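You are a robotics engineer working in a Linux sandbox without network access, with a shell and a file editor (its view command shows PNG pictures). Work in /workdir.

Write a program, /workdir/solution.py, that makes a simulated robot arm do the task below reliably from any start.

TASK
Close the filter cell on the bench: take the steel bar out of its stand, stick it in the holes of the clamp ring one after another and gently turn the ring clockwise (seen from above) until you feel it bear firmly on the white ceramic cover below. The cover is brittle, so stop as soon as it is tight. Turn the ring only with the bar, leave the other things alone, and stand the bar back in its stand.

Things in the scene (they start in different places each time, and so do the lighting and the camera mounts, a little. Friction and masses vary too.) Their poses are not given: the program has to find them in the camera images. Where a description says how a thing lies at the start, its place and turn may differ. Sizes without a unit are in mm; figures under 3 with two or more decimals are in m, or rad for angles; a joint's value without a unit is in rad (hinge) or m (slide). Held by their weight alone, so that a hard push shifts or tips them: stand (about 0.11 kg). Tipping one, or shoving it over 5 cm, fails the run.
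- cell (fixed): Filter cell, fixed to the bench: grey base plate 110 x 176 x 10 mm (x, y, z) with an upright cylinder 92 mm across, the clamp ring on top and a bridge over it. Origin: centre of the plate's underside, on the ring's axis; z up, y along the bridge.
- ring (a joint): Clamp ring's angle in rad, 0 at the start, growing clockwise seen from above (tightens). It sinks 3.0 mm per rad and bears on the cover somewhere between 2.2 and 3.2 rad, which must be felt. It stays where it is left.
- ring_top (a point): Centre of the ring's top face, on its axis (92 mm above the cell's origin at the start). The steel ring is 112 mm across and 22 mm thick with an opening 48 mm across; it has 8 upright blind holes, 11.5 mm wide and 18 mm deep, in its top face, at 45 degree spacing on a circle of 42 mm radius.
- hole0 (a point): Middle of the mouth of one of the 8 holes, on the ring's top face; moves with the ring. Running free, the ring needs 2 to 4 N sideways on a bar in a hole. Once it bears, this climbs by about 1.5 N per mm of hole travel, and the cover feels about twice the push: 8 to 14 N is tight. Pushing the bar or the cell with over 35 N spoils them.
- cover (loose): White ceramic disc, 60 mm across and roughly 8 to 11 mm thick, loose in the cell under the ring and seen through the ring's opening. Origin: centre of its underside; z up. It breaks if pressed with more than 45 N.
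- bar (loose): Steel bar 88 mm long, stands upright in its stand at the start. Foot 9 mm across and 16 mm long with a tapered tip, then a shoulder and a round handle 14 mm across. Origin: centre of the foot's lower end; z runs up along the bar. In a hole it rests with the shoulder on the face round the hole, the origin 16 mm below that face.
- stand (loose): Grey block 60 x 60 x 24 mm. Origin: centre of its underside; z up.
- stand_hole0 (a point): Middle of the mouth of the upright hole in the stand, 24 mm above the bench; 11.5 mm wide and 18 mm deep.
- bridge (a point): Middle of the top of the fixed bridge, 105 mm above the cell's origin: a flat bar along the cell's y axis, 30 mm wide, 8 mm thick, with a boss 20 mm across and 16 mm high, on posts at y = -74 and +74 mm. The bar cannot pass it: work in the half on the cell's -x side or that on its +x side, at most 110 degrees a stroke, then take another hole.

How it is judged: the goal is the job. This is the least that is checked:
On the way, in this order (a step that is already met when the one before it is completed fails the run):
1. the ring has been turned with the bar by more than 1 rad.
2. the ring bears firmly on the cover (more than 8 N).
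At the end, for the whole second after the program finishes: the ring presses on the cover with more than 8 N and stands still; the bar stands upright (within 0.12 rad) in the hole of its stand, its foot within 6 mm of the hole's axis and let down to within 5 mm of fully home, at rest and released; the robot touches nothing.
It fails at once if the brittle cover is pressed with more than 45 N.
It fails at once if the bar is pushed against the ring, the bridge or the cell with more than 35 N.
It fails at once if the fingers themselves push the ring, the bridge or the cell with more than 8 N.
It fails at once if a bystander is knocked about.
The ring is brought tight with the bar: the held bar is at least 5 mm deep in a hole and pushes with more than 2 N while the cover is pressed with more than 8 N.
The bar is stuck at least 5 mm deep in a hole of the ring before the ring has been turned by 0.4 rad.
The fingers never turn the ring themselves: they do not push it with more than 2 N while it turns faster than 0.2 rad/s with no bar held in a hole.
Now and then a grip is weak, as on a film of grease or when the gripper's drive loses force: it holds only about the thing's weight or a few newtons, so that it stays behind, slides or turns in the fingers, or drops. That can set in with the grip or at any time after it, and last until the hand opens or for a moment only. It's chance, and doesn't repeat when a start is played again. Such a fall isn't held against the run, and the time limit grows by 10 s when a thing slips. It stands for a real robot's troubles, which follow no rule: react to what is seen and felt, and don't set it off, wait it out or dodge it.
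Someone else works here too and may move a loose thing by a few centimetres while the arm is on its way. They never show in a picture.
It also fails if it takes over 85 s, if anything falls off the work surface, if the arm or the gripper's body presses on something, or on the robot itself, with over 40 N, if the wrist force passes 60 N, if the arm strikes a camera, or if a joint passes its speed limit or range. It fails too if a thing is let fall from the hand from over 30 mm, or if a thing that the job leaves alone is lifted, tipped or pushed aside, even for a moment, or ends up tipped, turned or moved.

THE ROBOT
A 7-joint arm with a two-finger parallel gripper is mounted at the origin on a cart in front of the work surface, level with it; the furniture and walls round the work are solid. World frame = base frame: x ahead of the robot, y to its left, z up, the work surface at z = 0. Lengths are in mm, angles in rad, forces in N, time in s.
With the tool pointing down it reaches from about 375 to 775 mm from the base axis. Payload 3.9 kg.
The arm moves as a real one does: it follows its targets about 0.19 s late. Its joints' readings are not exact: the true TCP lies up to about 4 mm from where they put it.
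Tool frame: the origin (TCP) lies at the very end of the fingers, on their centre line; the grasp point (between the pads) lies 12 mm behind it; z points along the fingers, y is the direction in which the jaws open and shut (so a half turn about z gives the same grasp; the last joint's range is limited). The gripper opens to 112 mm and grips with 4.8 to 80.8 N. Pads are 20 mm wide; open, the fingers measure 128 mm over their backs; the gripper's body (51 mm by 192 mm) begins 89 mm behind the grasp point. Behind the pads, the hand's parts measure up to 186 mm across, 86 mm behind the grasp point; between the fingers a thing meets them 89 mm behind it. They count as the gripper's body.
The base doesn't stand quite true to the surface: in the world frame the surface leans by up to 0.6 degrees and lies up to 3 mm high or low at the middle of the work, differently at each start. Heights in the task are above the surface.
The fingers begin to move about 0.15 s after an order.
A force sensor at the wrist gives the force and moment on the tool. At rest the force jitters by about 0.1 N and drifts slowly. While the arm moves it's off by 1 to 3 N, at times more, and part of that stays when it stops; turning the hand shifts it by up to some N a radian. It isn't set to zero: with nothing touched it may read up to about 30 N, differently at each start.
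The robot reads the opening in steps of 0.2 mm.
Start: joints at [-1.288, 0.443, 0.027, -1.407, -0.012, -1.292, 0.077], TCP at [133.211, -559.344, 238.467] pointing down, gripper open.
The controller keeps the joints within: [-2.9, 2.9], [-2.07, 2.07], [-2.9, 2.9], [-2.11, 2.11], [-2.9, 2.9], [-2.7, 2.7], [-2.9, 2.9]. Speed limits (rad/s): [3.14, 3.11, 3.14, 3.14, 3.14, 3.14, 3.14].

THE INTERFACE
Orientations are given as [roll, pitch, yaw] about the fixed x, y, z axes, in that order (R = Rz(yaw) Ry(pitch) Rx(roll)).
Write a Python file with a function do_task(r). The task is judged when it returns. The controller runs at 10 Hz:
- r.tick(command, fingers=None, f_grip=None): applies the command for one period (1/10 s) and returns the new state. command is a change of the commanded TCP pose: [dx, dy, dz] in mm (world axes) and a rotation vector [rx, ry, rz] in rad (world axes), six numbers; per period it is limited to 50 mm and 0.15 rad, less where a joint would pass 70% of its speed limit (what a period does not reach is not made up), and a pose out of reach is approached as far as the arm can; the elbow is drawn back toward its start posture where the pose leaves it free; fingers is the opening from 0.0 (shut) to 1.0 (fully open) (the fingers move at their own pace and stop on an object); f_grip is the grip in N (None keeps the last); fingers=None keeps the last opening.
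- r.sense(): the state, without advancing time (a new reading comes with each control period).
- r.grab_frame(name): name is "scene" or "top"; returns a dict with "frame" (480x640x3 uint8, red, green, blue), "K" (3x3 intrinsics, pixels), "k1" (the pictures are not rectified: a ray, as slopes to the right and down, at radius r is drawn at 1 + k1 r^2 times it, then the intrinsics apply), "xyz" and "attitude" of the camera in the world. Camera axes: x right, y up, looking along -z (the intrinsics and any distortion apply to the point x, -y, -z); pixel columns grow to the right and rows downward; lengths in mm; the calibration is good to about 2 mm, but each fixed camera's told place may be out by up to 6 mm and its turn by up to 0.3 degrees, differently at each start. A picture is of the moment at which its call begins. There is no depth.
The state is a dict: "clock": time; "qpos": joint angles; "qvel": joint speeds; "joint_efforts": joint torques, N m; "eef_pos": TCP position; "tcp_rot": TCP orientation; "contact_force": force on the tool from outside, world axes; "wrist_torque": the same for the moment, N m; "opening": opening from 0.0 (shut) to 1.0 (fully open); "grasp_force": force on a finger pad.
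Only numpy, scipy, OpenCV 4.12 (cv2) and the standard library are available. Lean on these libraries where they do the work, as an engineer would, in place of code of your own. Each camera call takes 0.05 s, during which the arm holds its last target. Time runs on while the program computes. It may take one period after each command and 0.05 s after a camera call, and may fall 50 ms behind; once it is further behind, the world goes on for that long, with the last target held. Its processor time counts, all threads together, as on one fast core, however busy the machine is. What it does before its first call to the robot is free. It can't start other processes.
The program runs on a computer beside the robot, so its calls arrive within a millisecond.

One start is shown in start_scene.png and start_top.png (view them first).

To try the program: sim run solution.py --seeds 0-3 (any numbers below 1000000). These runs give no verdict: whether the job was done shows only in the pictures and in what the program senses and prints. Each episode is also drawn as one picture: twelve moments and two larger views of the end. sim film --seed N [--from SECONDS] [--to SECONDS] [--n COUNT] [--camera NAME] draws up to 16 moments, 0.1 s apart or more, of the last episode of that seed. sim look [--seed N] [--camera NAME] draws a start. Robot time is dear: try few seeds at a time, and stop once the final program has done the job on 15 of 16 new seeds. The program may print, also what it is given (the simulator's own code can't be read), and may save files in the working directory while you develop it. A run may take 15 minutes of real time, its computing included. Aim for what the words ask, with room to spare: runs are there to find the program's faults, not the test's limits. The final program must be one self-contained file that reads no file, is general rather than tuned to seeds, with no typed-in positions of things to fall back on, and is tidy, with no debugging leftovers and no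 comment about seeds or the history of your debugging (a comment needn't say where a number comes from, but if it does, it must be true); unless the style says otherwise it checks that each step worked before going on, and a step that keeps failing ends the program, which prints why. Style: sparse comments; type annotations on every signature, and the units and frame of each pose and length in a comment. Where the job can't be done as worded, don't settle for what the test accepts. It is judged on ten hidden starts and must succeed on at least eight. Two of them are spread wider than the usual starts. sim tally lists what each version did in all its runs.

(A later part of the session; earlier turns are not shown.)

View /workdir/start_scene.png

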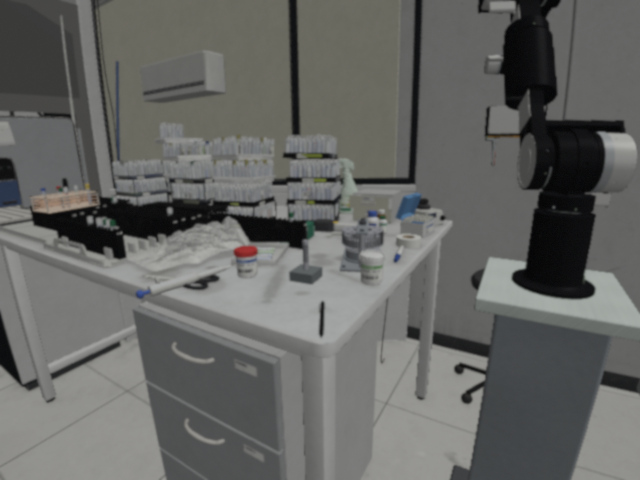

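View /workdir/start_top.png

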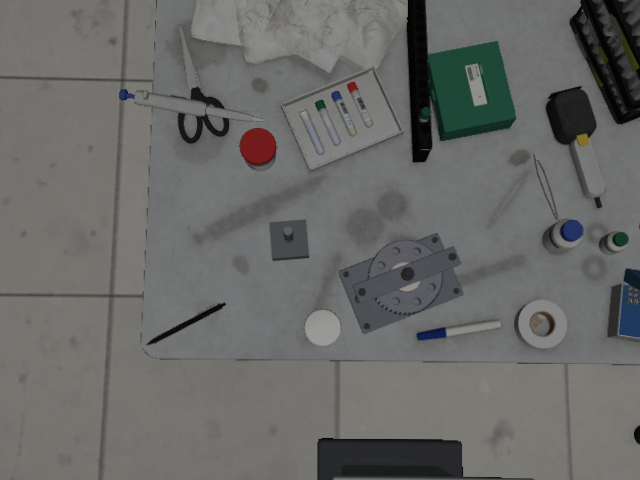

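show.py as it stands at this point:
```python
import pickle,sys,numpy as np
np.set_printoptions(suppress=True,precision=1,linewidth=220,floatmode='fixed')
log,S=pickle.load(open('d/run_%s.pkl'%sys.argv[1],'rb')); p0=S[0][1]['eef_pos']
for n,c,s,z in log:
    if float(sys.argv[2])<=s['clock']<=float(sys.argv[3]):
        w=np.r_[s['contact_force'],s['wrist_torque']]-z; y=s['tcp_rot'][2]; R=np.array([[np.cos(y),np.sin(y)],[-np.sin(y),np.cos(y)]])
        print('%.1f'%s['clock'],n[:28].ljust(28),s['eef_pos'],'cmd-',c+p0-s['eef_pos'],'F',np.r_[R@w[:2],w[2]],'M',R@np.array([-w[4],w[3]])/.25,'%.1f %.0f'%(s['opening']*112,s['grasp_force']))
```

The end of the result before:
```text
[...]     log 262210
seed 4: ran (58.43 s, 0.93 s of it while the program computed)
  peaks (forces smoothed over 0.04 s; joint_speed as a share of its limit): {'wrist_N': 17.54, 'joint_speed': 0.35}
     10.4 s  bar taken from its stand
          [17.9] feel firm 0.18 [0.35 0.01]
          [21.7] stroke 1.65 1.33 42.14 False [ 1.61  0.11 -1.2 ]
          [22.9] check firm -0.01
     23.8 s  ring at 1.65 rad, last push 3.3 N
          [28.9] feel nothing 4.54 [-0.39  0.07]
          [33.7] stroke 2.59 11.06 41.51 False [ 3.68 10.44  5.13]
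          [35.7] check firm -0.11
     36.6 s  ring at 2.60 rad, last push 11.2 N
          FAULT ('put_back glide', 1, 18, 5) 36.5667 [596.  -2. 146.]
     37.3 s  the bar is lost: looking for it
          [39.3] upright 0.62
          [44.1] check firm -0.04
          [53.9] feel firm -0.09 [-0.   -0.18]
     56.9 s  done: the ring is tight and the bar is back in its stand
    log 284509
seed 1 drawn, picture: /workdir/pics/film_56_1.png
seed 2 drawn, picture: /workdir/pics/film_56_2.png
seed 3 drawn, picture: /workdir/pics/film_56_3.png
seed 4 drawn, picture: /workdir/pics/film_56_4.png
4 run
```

```bash
cd /workdir; python3 show.py 262210 26 32.3 | cut -c1-150; python3 show.py 262210 44.5 49 | cut -c1-150
```

```text
26.1 stroke<tighten<run           [573.3 -32.7 129.3] cmd- [-0.3  0.3  4.5] F [-1.1  1.3  9.5] M [-1.1  1.6] 13.0 45
26.1 stroke<tighten<run           [573.2 -32.8 129.3] cmd- [-0.0 -0.0  4.5] F [0.2 0.8 9.2] M [-0.2  0.8] 13.0 45
26.2 stroke<tighten<run           [572.8 -32.8 129.4] cmd- [ 0.7 -0.9  4.5] F [ 1.3 -0.4  7.5] M [ 1.4 -0.4] 13.0 45
26.4 stroke<tighten<run           [572.3 -32.9 129.7] cmd- [ 1.9 -2.2  4.2] F [ 0.1  0.1 -0.3] M [-0.0  0.1] 13.0 45
26.4 stroke<tighten<run           [572.6 -34.1 131.2] cmd- [ 2.4 -2.9  2.7] F [ 0.7  0.4 -0.3] M [0.1 0.1] 13.0 45
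26.6 stroke<tighten<run           [573.1 -36.0 133.0] cmd- [ 2.7 -3.3  0.9] F [ 0.4  5.1 -2.8] M [0.8 5.6] 13.0 45
26.6 stroke<tighten<run           [574.1 -38.3 133.9] cmd- [ 2.3 -3.3 -0.1] F [ 0.3  4.3 -2.6] M [0.5 4.6] 13.0 45
26.8 stroke<tighten<run           [574.8 -40.7 133.9] cmd- [ 2.1 -3.2 -0.4] F [ 0.7  4.1 -2.7] M [0.4 4.6] 13.0 45
26.9 stroke<tighten<run           [575.5 -42.9 133.7] cmd- [ 1.8 -3.3 -0.4] F [ 0.7  4.3 -2.6] M [0.3 4.7] 13.0 45
26.9 stroke<tighten<run           [576.0 -45.2 133.6] cmd- [ 1.6 -3.4 -0.4] F [ 0.4  4.6 -2.8] M [0.1 4.8] 13.0 45
27.1 stroke<tighten<run           [576.4 -47.6 133.4] cmd- [ 1.3 -3.5 -0.4] F [ 0.5  4.1 -2.1] M [-0.2  4.8] 13.0 45
27.1 stroke<tighten<run           [576.6 -49.9 133.2] cmd- [ 1.0 -3.5 -0.4] F [-0.3  4.2 -2.6] M [-0.3  4.7] 13.0 45
27.2 stroke<tighten<run           [576.7 -52.3 133.0] cmd- [ 0.8 -3.5 -0.4] F [-0.7  5.4 -2.9] M [-0.6  4.8] 13.0 45
27.4 stroke<tighten<run           [576.7 -54.7 132.9] cmd- [ 0.5 -3.5 -0.4] F [-1.1  4.9 -2.1] M [-0.9  4.8] 13.0 45
27.4 stroke<tighten<run           [576.5 -57.1 132.7] cmd- [ 0.2 -3.5 -0.4] F [-0.8  4.9 -2.5] M [-1.1  4.8] 13.0 45
27.6 stroke<tighten<run           [576.2 -59.4 132.5] cmd- [-0.1 -3.5 -0.4] F [-1.2  4.7 -3.2] M [-1.3  4.8] 13.0 45
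27.6 stroke<tighten<run           [575.7 -61.7 132.4] cmd- [-0.4 -3.4 -0.4] F [-0.9  4.1 -2.3] M [-1.4  4.8] 13.0 45
27.8 stroke<tighten<run           [575.1 -64.0 132.2] cmd- [-0.6 -3.4 -0.4] F [-1.2  4.3 -1.7] M [-1.2  4.8] 13.0 45
27.9 stroke<tighten<run           [574.3 -66.2 132.1] cmd- [-0.8 -3.3 -0.5] F [-0.4  4.5 -2.0] M [-0.8  4.8] 13.0 45
27.9 stroke<tighten<run           [573.4 -68.5 132.0] cmd- [-1.0 -3.2 -0.6] F [-0.1  4.5 -2.6] M [-0.7  4.7] 13.0 45
28.1 stroke<tighten<run           [572.5 -70.6 132.1] cmd- [-1.3 -3.1 -0.9] F [-0.9  4.4 -1.9] M [-0.9  4.7] 13.0 45
28.1 stroke<tighten<run           [571.7 -72.7 132.3] cmd- [-1.8 -3.0 -1.2] F [-0.2  4.8 -2.8] M [-1.1  4.7] 13.0 45
28.2 stroke<tighten<run           [570.9 -74.7 132.7] cmd- [-2.5 -2.8 -1.7] F [-0.4  4.0 -2.6] M [-1.2  4.6] 13.0 45
28.4 stroke<tighten<run           [570.2 -76.7 133.1] cmd- [-3.4 -2.6 -2.3] F [-1.2  4.2 -1.0] M [-1.2  4.4] 13.0 45
28.4 stroke<tighten<run           [569.8 -78.7 133.6] cmd- [-4.7 -2.4 -2.9] F [-1.3  5.4 -1.3] M [-1.7  4.7] 13.0 45
28.6 stroke<tighten<run           [568.4 -80.5 133.3] cmd- [-5.0 -2.2 -2.8] F [-1.4  4.7  0.1] M [-1.9  4.5] 13.0 45
28.6 stroke<tighten<run           [566.8 -82.3 132.9] cmd- [-5.2 -1.8 -2.6] F [-1.1  4.0  0.8] M [-1.8  4.3] 13.0 45
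28.8 stroke<tighten<run           [565.1 -84.1 132.5] cmd- [-5.4 -1.5 -2.3] F [-1.1  4.8  2.6] M [-1.9  4.1] 13.0 45
28.9 stroke<tighten<run           [563.2 -85.6 131.8] cmd- [-5.5 -1.1 -1.8] F [-1.5  3.9  2.7] M [-1.9  4.0] 13.0 45
28.9 stroke<tighten<run           [561.2 -87.1 131.0] cmd- [-5.6 -0.8 -1.2] F [-0.7  3.8  2.4] M [-1.8  4.1] 13.0 45
29.1 stroke<tighten<run           [559.1 -88.4 130.2] cmd- [-5.6 -0.5 -0.5] F [-1.5  4.3  2.6] M [-1.8  4.1] 13.0 45
29.1 stroke<tighten<run           [557.0 -89.6 129.2] cmd- [-4.8  0.2  0.3] F [-1.9  4.2  2.3] M [-1.8  4.0] 13.0 45
29.2 stroke<tighten<run           [555.0 -90.6 128.2] cmd- [-3.6  0.9  1.1] F [-2.0  4.2  3.0] M [-1.7  3.7] 13.0 45
29.4 stroke<tighten<run           [553.6 -90.9 127.5] cmd- [-2.7  1.1  1.6] F [0.3 3.9 1.9] M [-0.4  3.5] 13.0 45
29.4 stroke<tighten<run           [552.6 -91.0 127.8] cmd- [-1.6  1.1  1.3] F [ 0.7  5.0 -1.4] M [0.6 4.2] 13.0 45
29.6 stroke<tighten<run           [551.3 -90.8 128.7] cmd- [-0.3  0.9  0.4] F [ 1.1  3.3 -1.4] M [0.8 3.2] 13.0 45
29.6 stroke<tighten<run           [550.9 -89.9 129.4] cmd- [ 0.0  0.1 -0.4] F [ 1.0  2.9 -0.7] M [0.9 2.3] 13.0 45
29.8 stroke<tighten<run           [550.8 -89.4 129.6] cmd- [ 0.2 -0.4 -0.6] F [ 0.9  2.8 -0.2] M [0.7 1.9] 13.0 45
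29.9 stroke<tighten<run           [550.8 -89.5 129.6] cmd- [ 0.2 -0.3 -0.6] F [ 0.4  2.8 -0.2] M [0.3 2.0] 13.0 45
29.9 stroke<tighten<run           [550.8 -89.6 129.6] cmd- [ 0.6 -0.0 -0.7] F [ 0.1  2.8 -0.1] M [-0.2  2.1] 13.0 45
30.1 feel_down<draw_bar<tighten   [550.9 -89.7 129.5] cmd- [ 0.7  0.1 -1.5] F [-0.2  2.4  0.5] M [-0.5  1.6] 13.0 45
30.1 feel_down<draw_bar<tighten   [551.1 -89.9 129.2] cmd- [ 0.6  0.4 -2.1] F [-0.1  1.7  0.7] M [-0.3  1.1] 13.0 45
30.2 feel_down<draw_bar<tighten   [551.3 -90.1 128.5] cmd- [ 0.4  0.6 -2.3] F [0.0 1.4 0.6] M [-0.1  0.8] 13.0 45
30.4 feel_down<draw_bar<tighten   [551.3 -90.2 127.6] cmd- [ 0.4  0.6 -2.2] F [0.4 1.1 0.4] M [-0.0  0.6] 13.0 45
30.4 feel_down<draw_bar<tighten   [551.4 -90.1 126.7] cmd- [ 0.4  0.6 -2.2] F [0.6 1.2 0.1] M [-0.0  0.4] 13.0 45
30.6 feel_down<draw_bar<tighten   [551.4 -90.1 125.8] cmd- [ 0.4  0.6 -2.2] F [ 0.6  0.7 -0.2] M [0.0 0.1] 13.0 45
30.6 feel_down<draw_bar<tighten   [551.5 -90.0 124.9] cmd- [ 0.3  0.5 -2.2] F [0.2 0.6 0.2] M [-0.0  0.0] 13.0 45
30.8 feel_down<draw_bar<tighten   [551.6 -90.0 124.0] cmd- [ 0.2  0.5 -2.3] F [0.0 0.4 3.8] M [-0.2 -0.4] 13.0 45
30.9 feel_down<draw_bar<tighten   [551.7 -90.1 123.9] cmd- [ 0.1  0.7 -0.9] F [-0.7 -0.5  7.9] M [-0.9 -1.2] 13.0 45
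30.9 feel_down<draw_bar<tighten   [551.7 -90.1 124.0] cmd- [ 0.1  0.6 -0.1] F [-0.6 -0.1  5.1] M [-0.6 -1.0] 13.0 45
31.1 glide<pull_out<draw_bar      [551.7 -90.0 124.1] cmd- [0.1 0.6 1.1] F [ 0.0 -0.0  1.6] M [-0.1 -0.7] 13.0 45
31.1 glide<pull_out<draw_bar      [552.2 -89.8 124.6] cmd- [-0.4  0.4  4.0] F [0.2 0.9 0.1] M [-0.0  0.1] 13.0 45
31.2 glide<pull_out<draw_bar      [552.6 -89.9 126.2] cmd- [-0.8  0.5  7.2] F [-0.1  0.9 -0.1] M [0.1 0.2] 13.0 45
31.4 glide<pull_out<draw_bar      [550.9 -89.6 128.8] cmd- [0.9 0.2 9.6] F [ 0.2  2.5 -1.8] M [0.1 2.5] 13.0 45
31.4 glide<pull_out<draw_bar      [550.7 -89.3 133.4] cmd- [ 1.1 -0.1  9.7] F [ 0.3  2.4 -0.7] M [-0.1  1.6] 13.0 45
31.6 glide<pull_out<draw_bar      [550.7 -89.7 138.8] cmd- [1.1 0.2 7.7] F [-0.1  0.8 -0.0] M [-0.0 -0.0] 13.0 45
31.6 glide<pull_out<draw_bar      [551.0 -90.0 143.4] cmd- [0.8 0.5 4.5] F [0.0 0.4 0.7] M [-0.0  0.0] 13.0 45
31.8 wait<draw_bar<tighten        [551.4 -90.0 146.4] cmd- [0.4 0.5 1.5] F [ 0.7  0.8 -0.0] M [-0.0  0.1] 13.0 45
31.9 wait<draw_bar<tighten        [551.6 -89.9 147.8] cmd- [0.2 0.4 0.1] F [ 0.3  0.7 -0.2] M [0.0 0.1] 13.0 45
31.9 glide<change_hole<tighten    [551.7 -89.9 148.2] cmd- [ 0.3  0.9 -0.3] F [-0.2  0.1  0.1] M [-0.0 -0.0] 13.0 45
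32.0 glide<change_hole<tighten    [552.1 -89.7 148.5] cmd- [ 0.5  2.1 -0.6] F [-0.4 -0.1 -0.1] M [-0.0 -0.1] 13.0 45
32.1 glide<change_hole<tighten    [553.1 -89.0 149.0] cmd- [ 0.3  3.6 -1.1] F [-0.4 -0.4  0.1] M [-0.0 -0.1] 13.0 45
32.2 glide<change_hole<tighten    [554.7 -87.5 149.7] cmd- [-0.1  4.9 -1.8] F [-0.0 -0.2 -0.3] M [-0.0 -0.1] 13.0 45
44.5 stroke<tighten<run           [563.0 -82.4 126.1] cmd- [-1.8 -1.9 -1.3] F [ 1.5  8.5 -3.0] M [2.1 9.6] 13.3 45
44.6 stroke<tighten<run           [562.9 -82.5 126.1] cmd- [-2.0 -2.2 -1.3] F [ 2.0  9.0 -3.1] M [2.2 9.8] 13.3 45
44.8 stroke<tighten<run           [562.8 -82.5 126.2] cmd- [-2.2 -2.5 -1.4] F [ 2.1  9.1 -2.8] M [ 2.2 10.0] 13.3 45
44.9 stroke<tighten<run           [562.6 -82.4 126.2] cmd- [-2.3 -2.8 -1.4] F [ 2.1  9.0 -3.1] M [ 2.3 10.1] 13.3 45
45.0 stroke<tighten<run           [562.5 -82.4 126.3] cmd- [-2.5 -3.1 -1.5] F [ 2.3  9.0 -2.9] M [ 2.3 10.2] 13.3 45
45.0 stroke<tighten<run           [562.3 -82.4 126.3] cmd- [-2.6 -3.3 -1.5] F [ 1.9  9.4 -2.9] M [ 2.4 10.4] 13.3 45
45.1 stroke<tighten<run           [562.2 -82.4 126.3] cmd- [-2.8 -3.6 -1.5] F [ 2.4  9.6 -3.4] M [ 2.5 10.6] 13.3 45
45.2 stroke<tighten<run           [562.0 -82.4 126.3] cmd- [-2.9 -3.9 -1.5] F [ 2.6  9.9 -2.8] M [ 2.5 10.8] 13.3 45
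45.4 stroke<tighten<run           [561.9 -82.4 126.4] cmd- [-3.1 -4.2 -1.6] F [ 1.9 10.5 -2.9] M [ 2.3 11.1] 13.3 45
45.5 stroke<tighten<run           [561.6 -82.8 126.4] cmd- [-3.1 -4.0 -1.6] F [ 1.3 10.9 -2.8] M [ 1.8 11.8] 13.3 45
45.5 stroke<tighten<run           [561.5 -83.1 126.4] cmd- [-0.0 -1.3 -1.6] F [ 1.6 10.6 -3.3] M [ 1.5 11.8] 13.3 45
45.6 stroke<tighten<run           [561.5 -83.1 126.4] cmd- [ 0.5 -0.9 -1.6] F [ 1.4 10.6 -3.3] M [ 1.6 11.9] 13.3 45
45.8 stroke<tighten<run           [561.5 -83.1 126.4] cmd- [ 1.0 -0.4 -1.6] F [ 1.3 10.8 -3.4] M [ 1.7 12.0] 13.3 45
45.9 stroke<tighten<run           [561.5 -82.8 126.3] cmd- [ 1.5 -0.2 -1.6] F [ 2.2  9.0 -1.4] M [2.4 9.7] 13.3 45
46.0 stroke<tighten<run           [561.8 -82.7 126.3] cmd- [ 1.8  0.1 -1.6] F [ 1.4  7.2 -1.7] M [1.6 7.7] 13.3 45
46.0 stroke<tighten<run           [562.0 -82.6 126.4] cmd- [ 2.1  0.5 -1.6] F [ 1.3  5.8 -1.5] M [1.3 6.3] 13.3 45
46.1 stroke<tighten<run           [562.1 -82.5 126.5] cmd- [ 2.6  0.8 -1.8] F [ 0.9  4.5 -1.3] M [1.0 5.1] 13.3 45
46.2 stroke<tighten<run           [562.2 -82.3 126.9] cmd- [ 2.9  1.1 -2.1] F [ 0.3  2.9 -1.9] M [0.7 3.5] 13.3 45
46.4 stroke<tighten<run           [562.7 -82.2 127.5] cmd- [ 3.0  1.4 -2.7] F [-0.3  0.8 -0.3] M [-0.1  0.9] 13.3 45
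46.5 stroke<tighten<run           [563.6 -82.2 127.9] cmd- [ 0.0 -0.4 -3.1] F [0.3 0.1 0.4] M [0.1 0.1] 13.3 45
46.5 feel_down<draw_bar<tighten   [563.7 -82.5 127.3] cmd- [ 0.2  0.0 -3.4] F [ 0.1 -0.1 -0.1] M [ 0.0 -0.0] 13.3 45
46.6 feel_down<draw_bar<tighten   [563.7 -82.9 126.7] cmd- [ 0.2  0.4 -3.7] F [0.1 0.6 0.8] M [-0.1  0.9] 13.3 45
46.8 feel_down<draw_bar<tighten   [564.1 -83.1 125.9] cmd- [-0.2  0.5 -3.9] F [-0.2 -0.1  0.6] M [-0.0 -0.0] 13.3 45
46.9 feel_down<draw_bar<tighten   [565.1 -83.3 125.0] cmd- [-1.2  0.8 -3.8] F [0.5 0.3 0.4] M [0.1 0.1] 13.3 45
47.0 feel_down<draw_bar<tighten   [564.6 -83.2 123.5] cmd- [-0.7  0.6 -3.2] F [ 0.2 -0.0 -0.1] M [0.0 0.0] 13.3 45
47.0 feel_down<draw_bar<tighten   [564.2 -83.0 122.1] cmd- [-0.4  0.5 -2.7] F [0.0 0.3 0.4] M [ 0.1 -0.0] 13.3 45
47.1 feel_down<draw_bar<tighten   [564.0 -83.0 121.0] cmd- [-0.2  0.5 -2.6] F [ 0.3  0.3 -0.1] M [0.0 0.0] 13.3 45
47.2 feel_down<draw_bar<tighten   [564.0 -82.9 120.1] cmd- [-0.2  0.4 -2.6] F [-0.3 -0.0  5.1] M [-0.3 -0.1] 13.3 45
47.4 feel_down<draw_bar<tighten   [564.1 -83.0 120.0] cmd- [-0.3  0.5 -0.8] F [-1.2 -0.6  9.8] M [-1.3 -0.7] 13.0 45
47.5 feel_down<draw_bar<tighten   [564.2 -83.1 119.9] cmd- [-0.4  0.6  0.1] F [-1.6 -0.9 11.2] M [-1.7 -1.1] 13.0 45
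47.5 glide<pull_out<draw_bar      [564.4 -83.0 119.9] cmd- [-0.6  0.5  1.4] F [-1.0 -0.2 10.0] M [-1.1 -0.4] 13.0 45
47.6 glide<pull_out<draw_bar      [564.4 -83.1 119.8] cmd- [-0.6  0.6  4.9] F [-1.3 -0.9 11.3] M [-1.6 -0.8] 13.0 45
47.8 glide<pull_out<draw_bar      [564.3 -83.0 119.8] cmd- [-0.5  0.5  9.6] F [ 0.2  1.7 11.7] M [0.0 1.7] 13.0 45
47.9 glide<pull_out<draw_bar      [563.4 -82.5 120.4] cmd- [ 0.4 -0.0 14.2] F [ 1.1  4.1 -1.6] M [0.9 4.5] 13.3 45
48.0 glide<pull_out<draw_bar      [562.8 -82.1 124.5] cmd- [ 1.0 -0.4 14.7] F [ 1.9  4.7 -3.4] M [2.1 4.6] 13.3 45
48.0 glide<pull_out<draw_bar      [562.8 -82.3 131.5] cmd- [ 1.0 -0.2 11.1] F [ 0.4  2.6 -1.9] M [0.7 3.3] 13.3 45
48.1 glide<pull_out<draw_bar      [561.9 -83.1 137.7] cmd- [1.9 0.6 6.3] F [-0.3 -0.7  0.5] M [ 0.0 -0.1] 13.0 45
48.2 wait<draw_bar<tighten        [562.6 -83.4 141.7] cmd- [1.2 0.9 2.3] F [ 0.1 -0.2  0.7] M [0.1 0.0] 13.0 45
48.4 wait<draw_bar<tighten        [563.2 -83.1 143.6] cmd- [0.6 0.6 0.4] F [-0.2  0.4  0.3] M [0.0 0.0] 13.0 45
48.5 glide<put_back<run           [563.3 -83.0 144.2] cmd- [0.5 0.5 3.6] F [-0.4  0.3 -0.5] M [-0.0  0.0] 13.0 45
48.5 glide<put_back<run           [563.2 -82.9 146.0] cmd- [ 0.6  0.4 11.2] F [-0.7  0.3 -1.0] M [-0.1 -0.0] 13.0 45
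48.6 glide<put_back<run           [563.2 -82.8 151.4] cmd- [ 0.6  0.4 18.1] F [-0.2 -0.5 -1.2] M [-0.1 -0.0] 13.0 45
48.8 glide<put_back<run           [563.6 -82.9 160.9] cmd- [ 0.2  0.4 20.9] F [-0.1 -0.2 -0.5] M [-0.0 -0.0] 13.0 45
48.9 glide<put_back<run           [563.9 -82.9 172.4] cmd- [-0.1  0.4 18.8] F [-0.3  0.8 -0.3] M [-0.0 -0.0] 13.0 45
49.0 glide<put_back<run           [564.2 -82.9 183.3] cmd- [-0.4  0.4 11.7] F [ 0.4 -0.0 -0.4] M [-0.0 -0.0] 13.0 45
```

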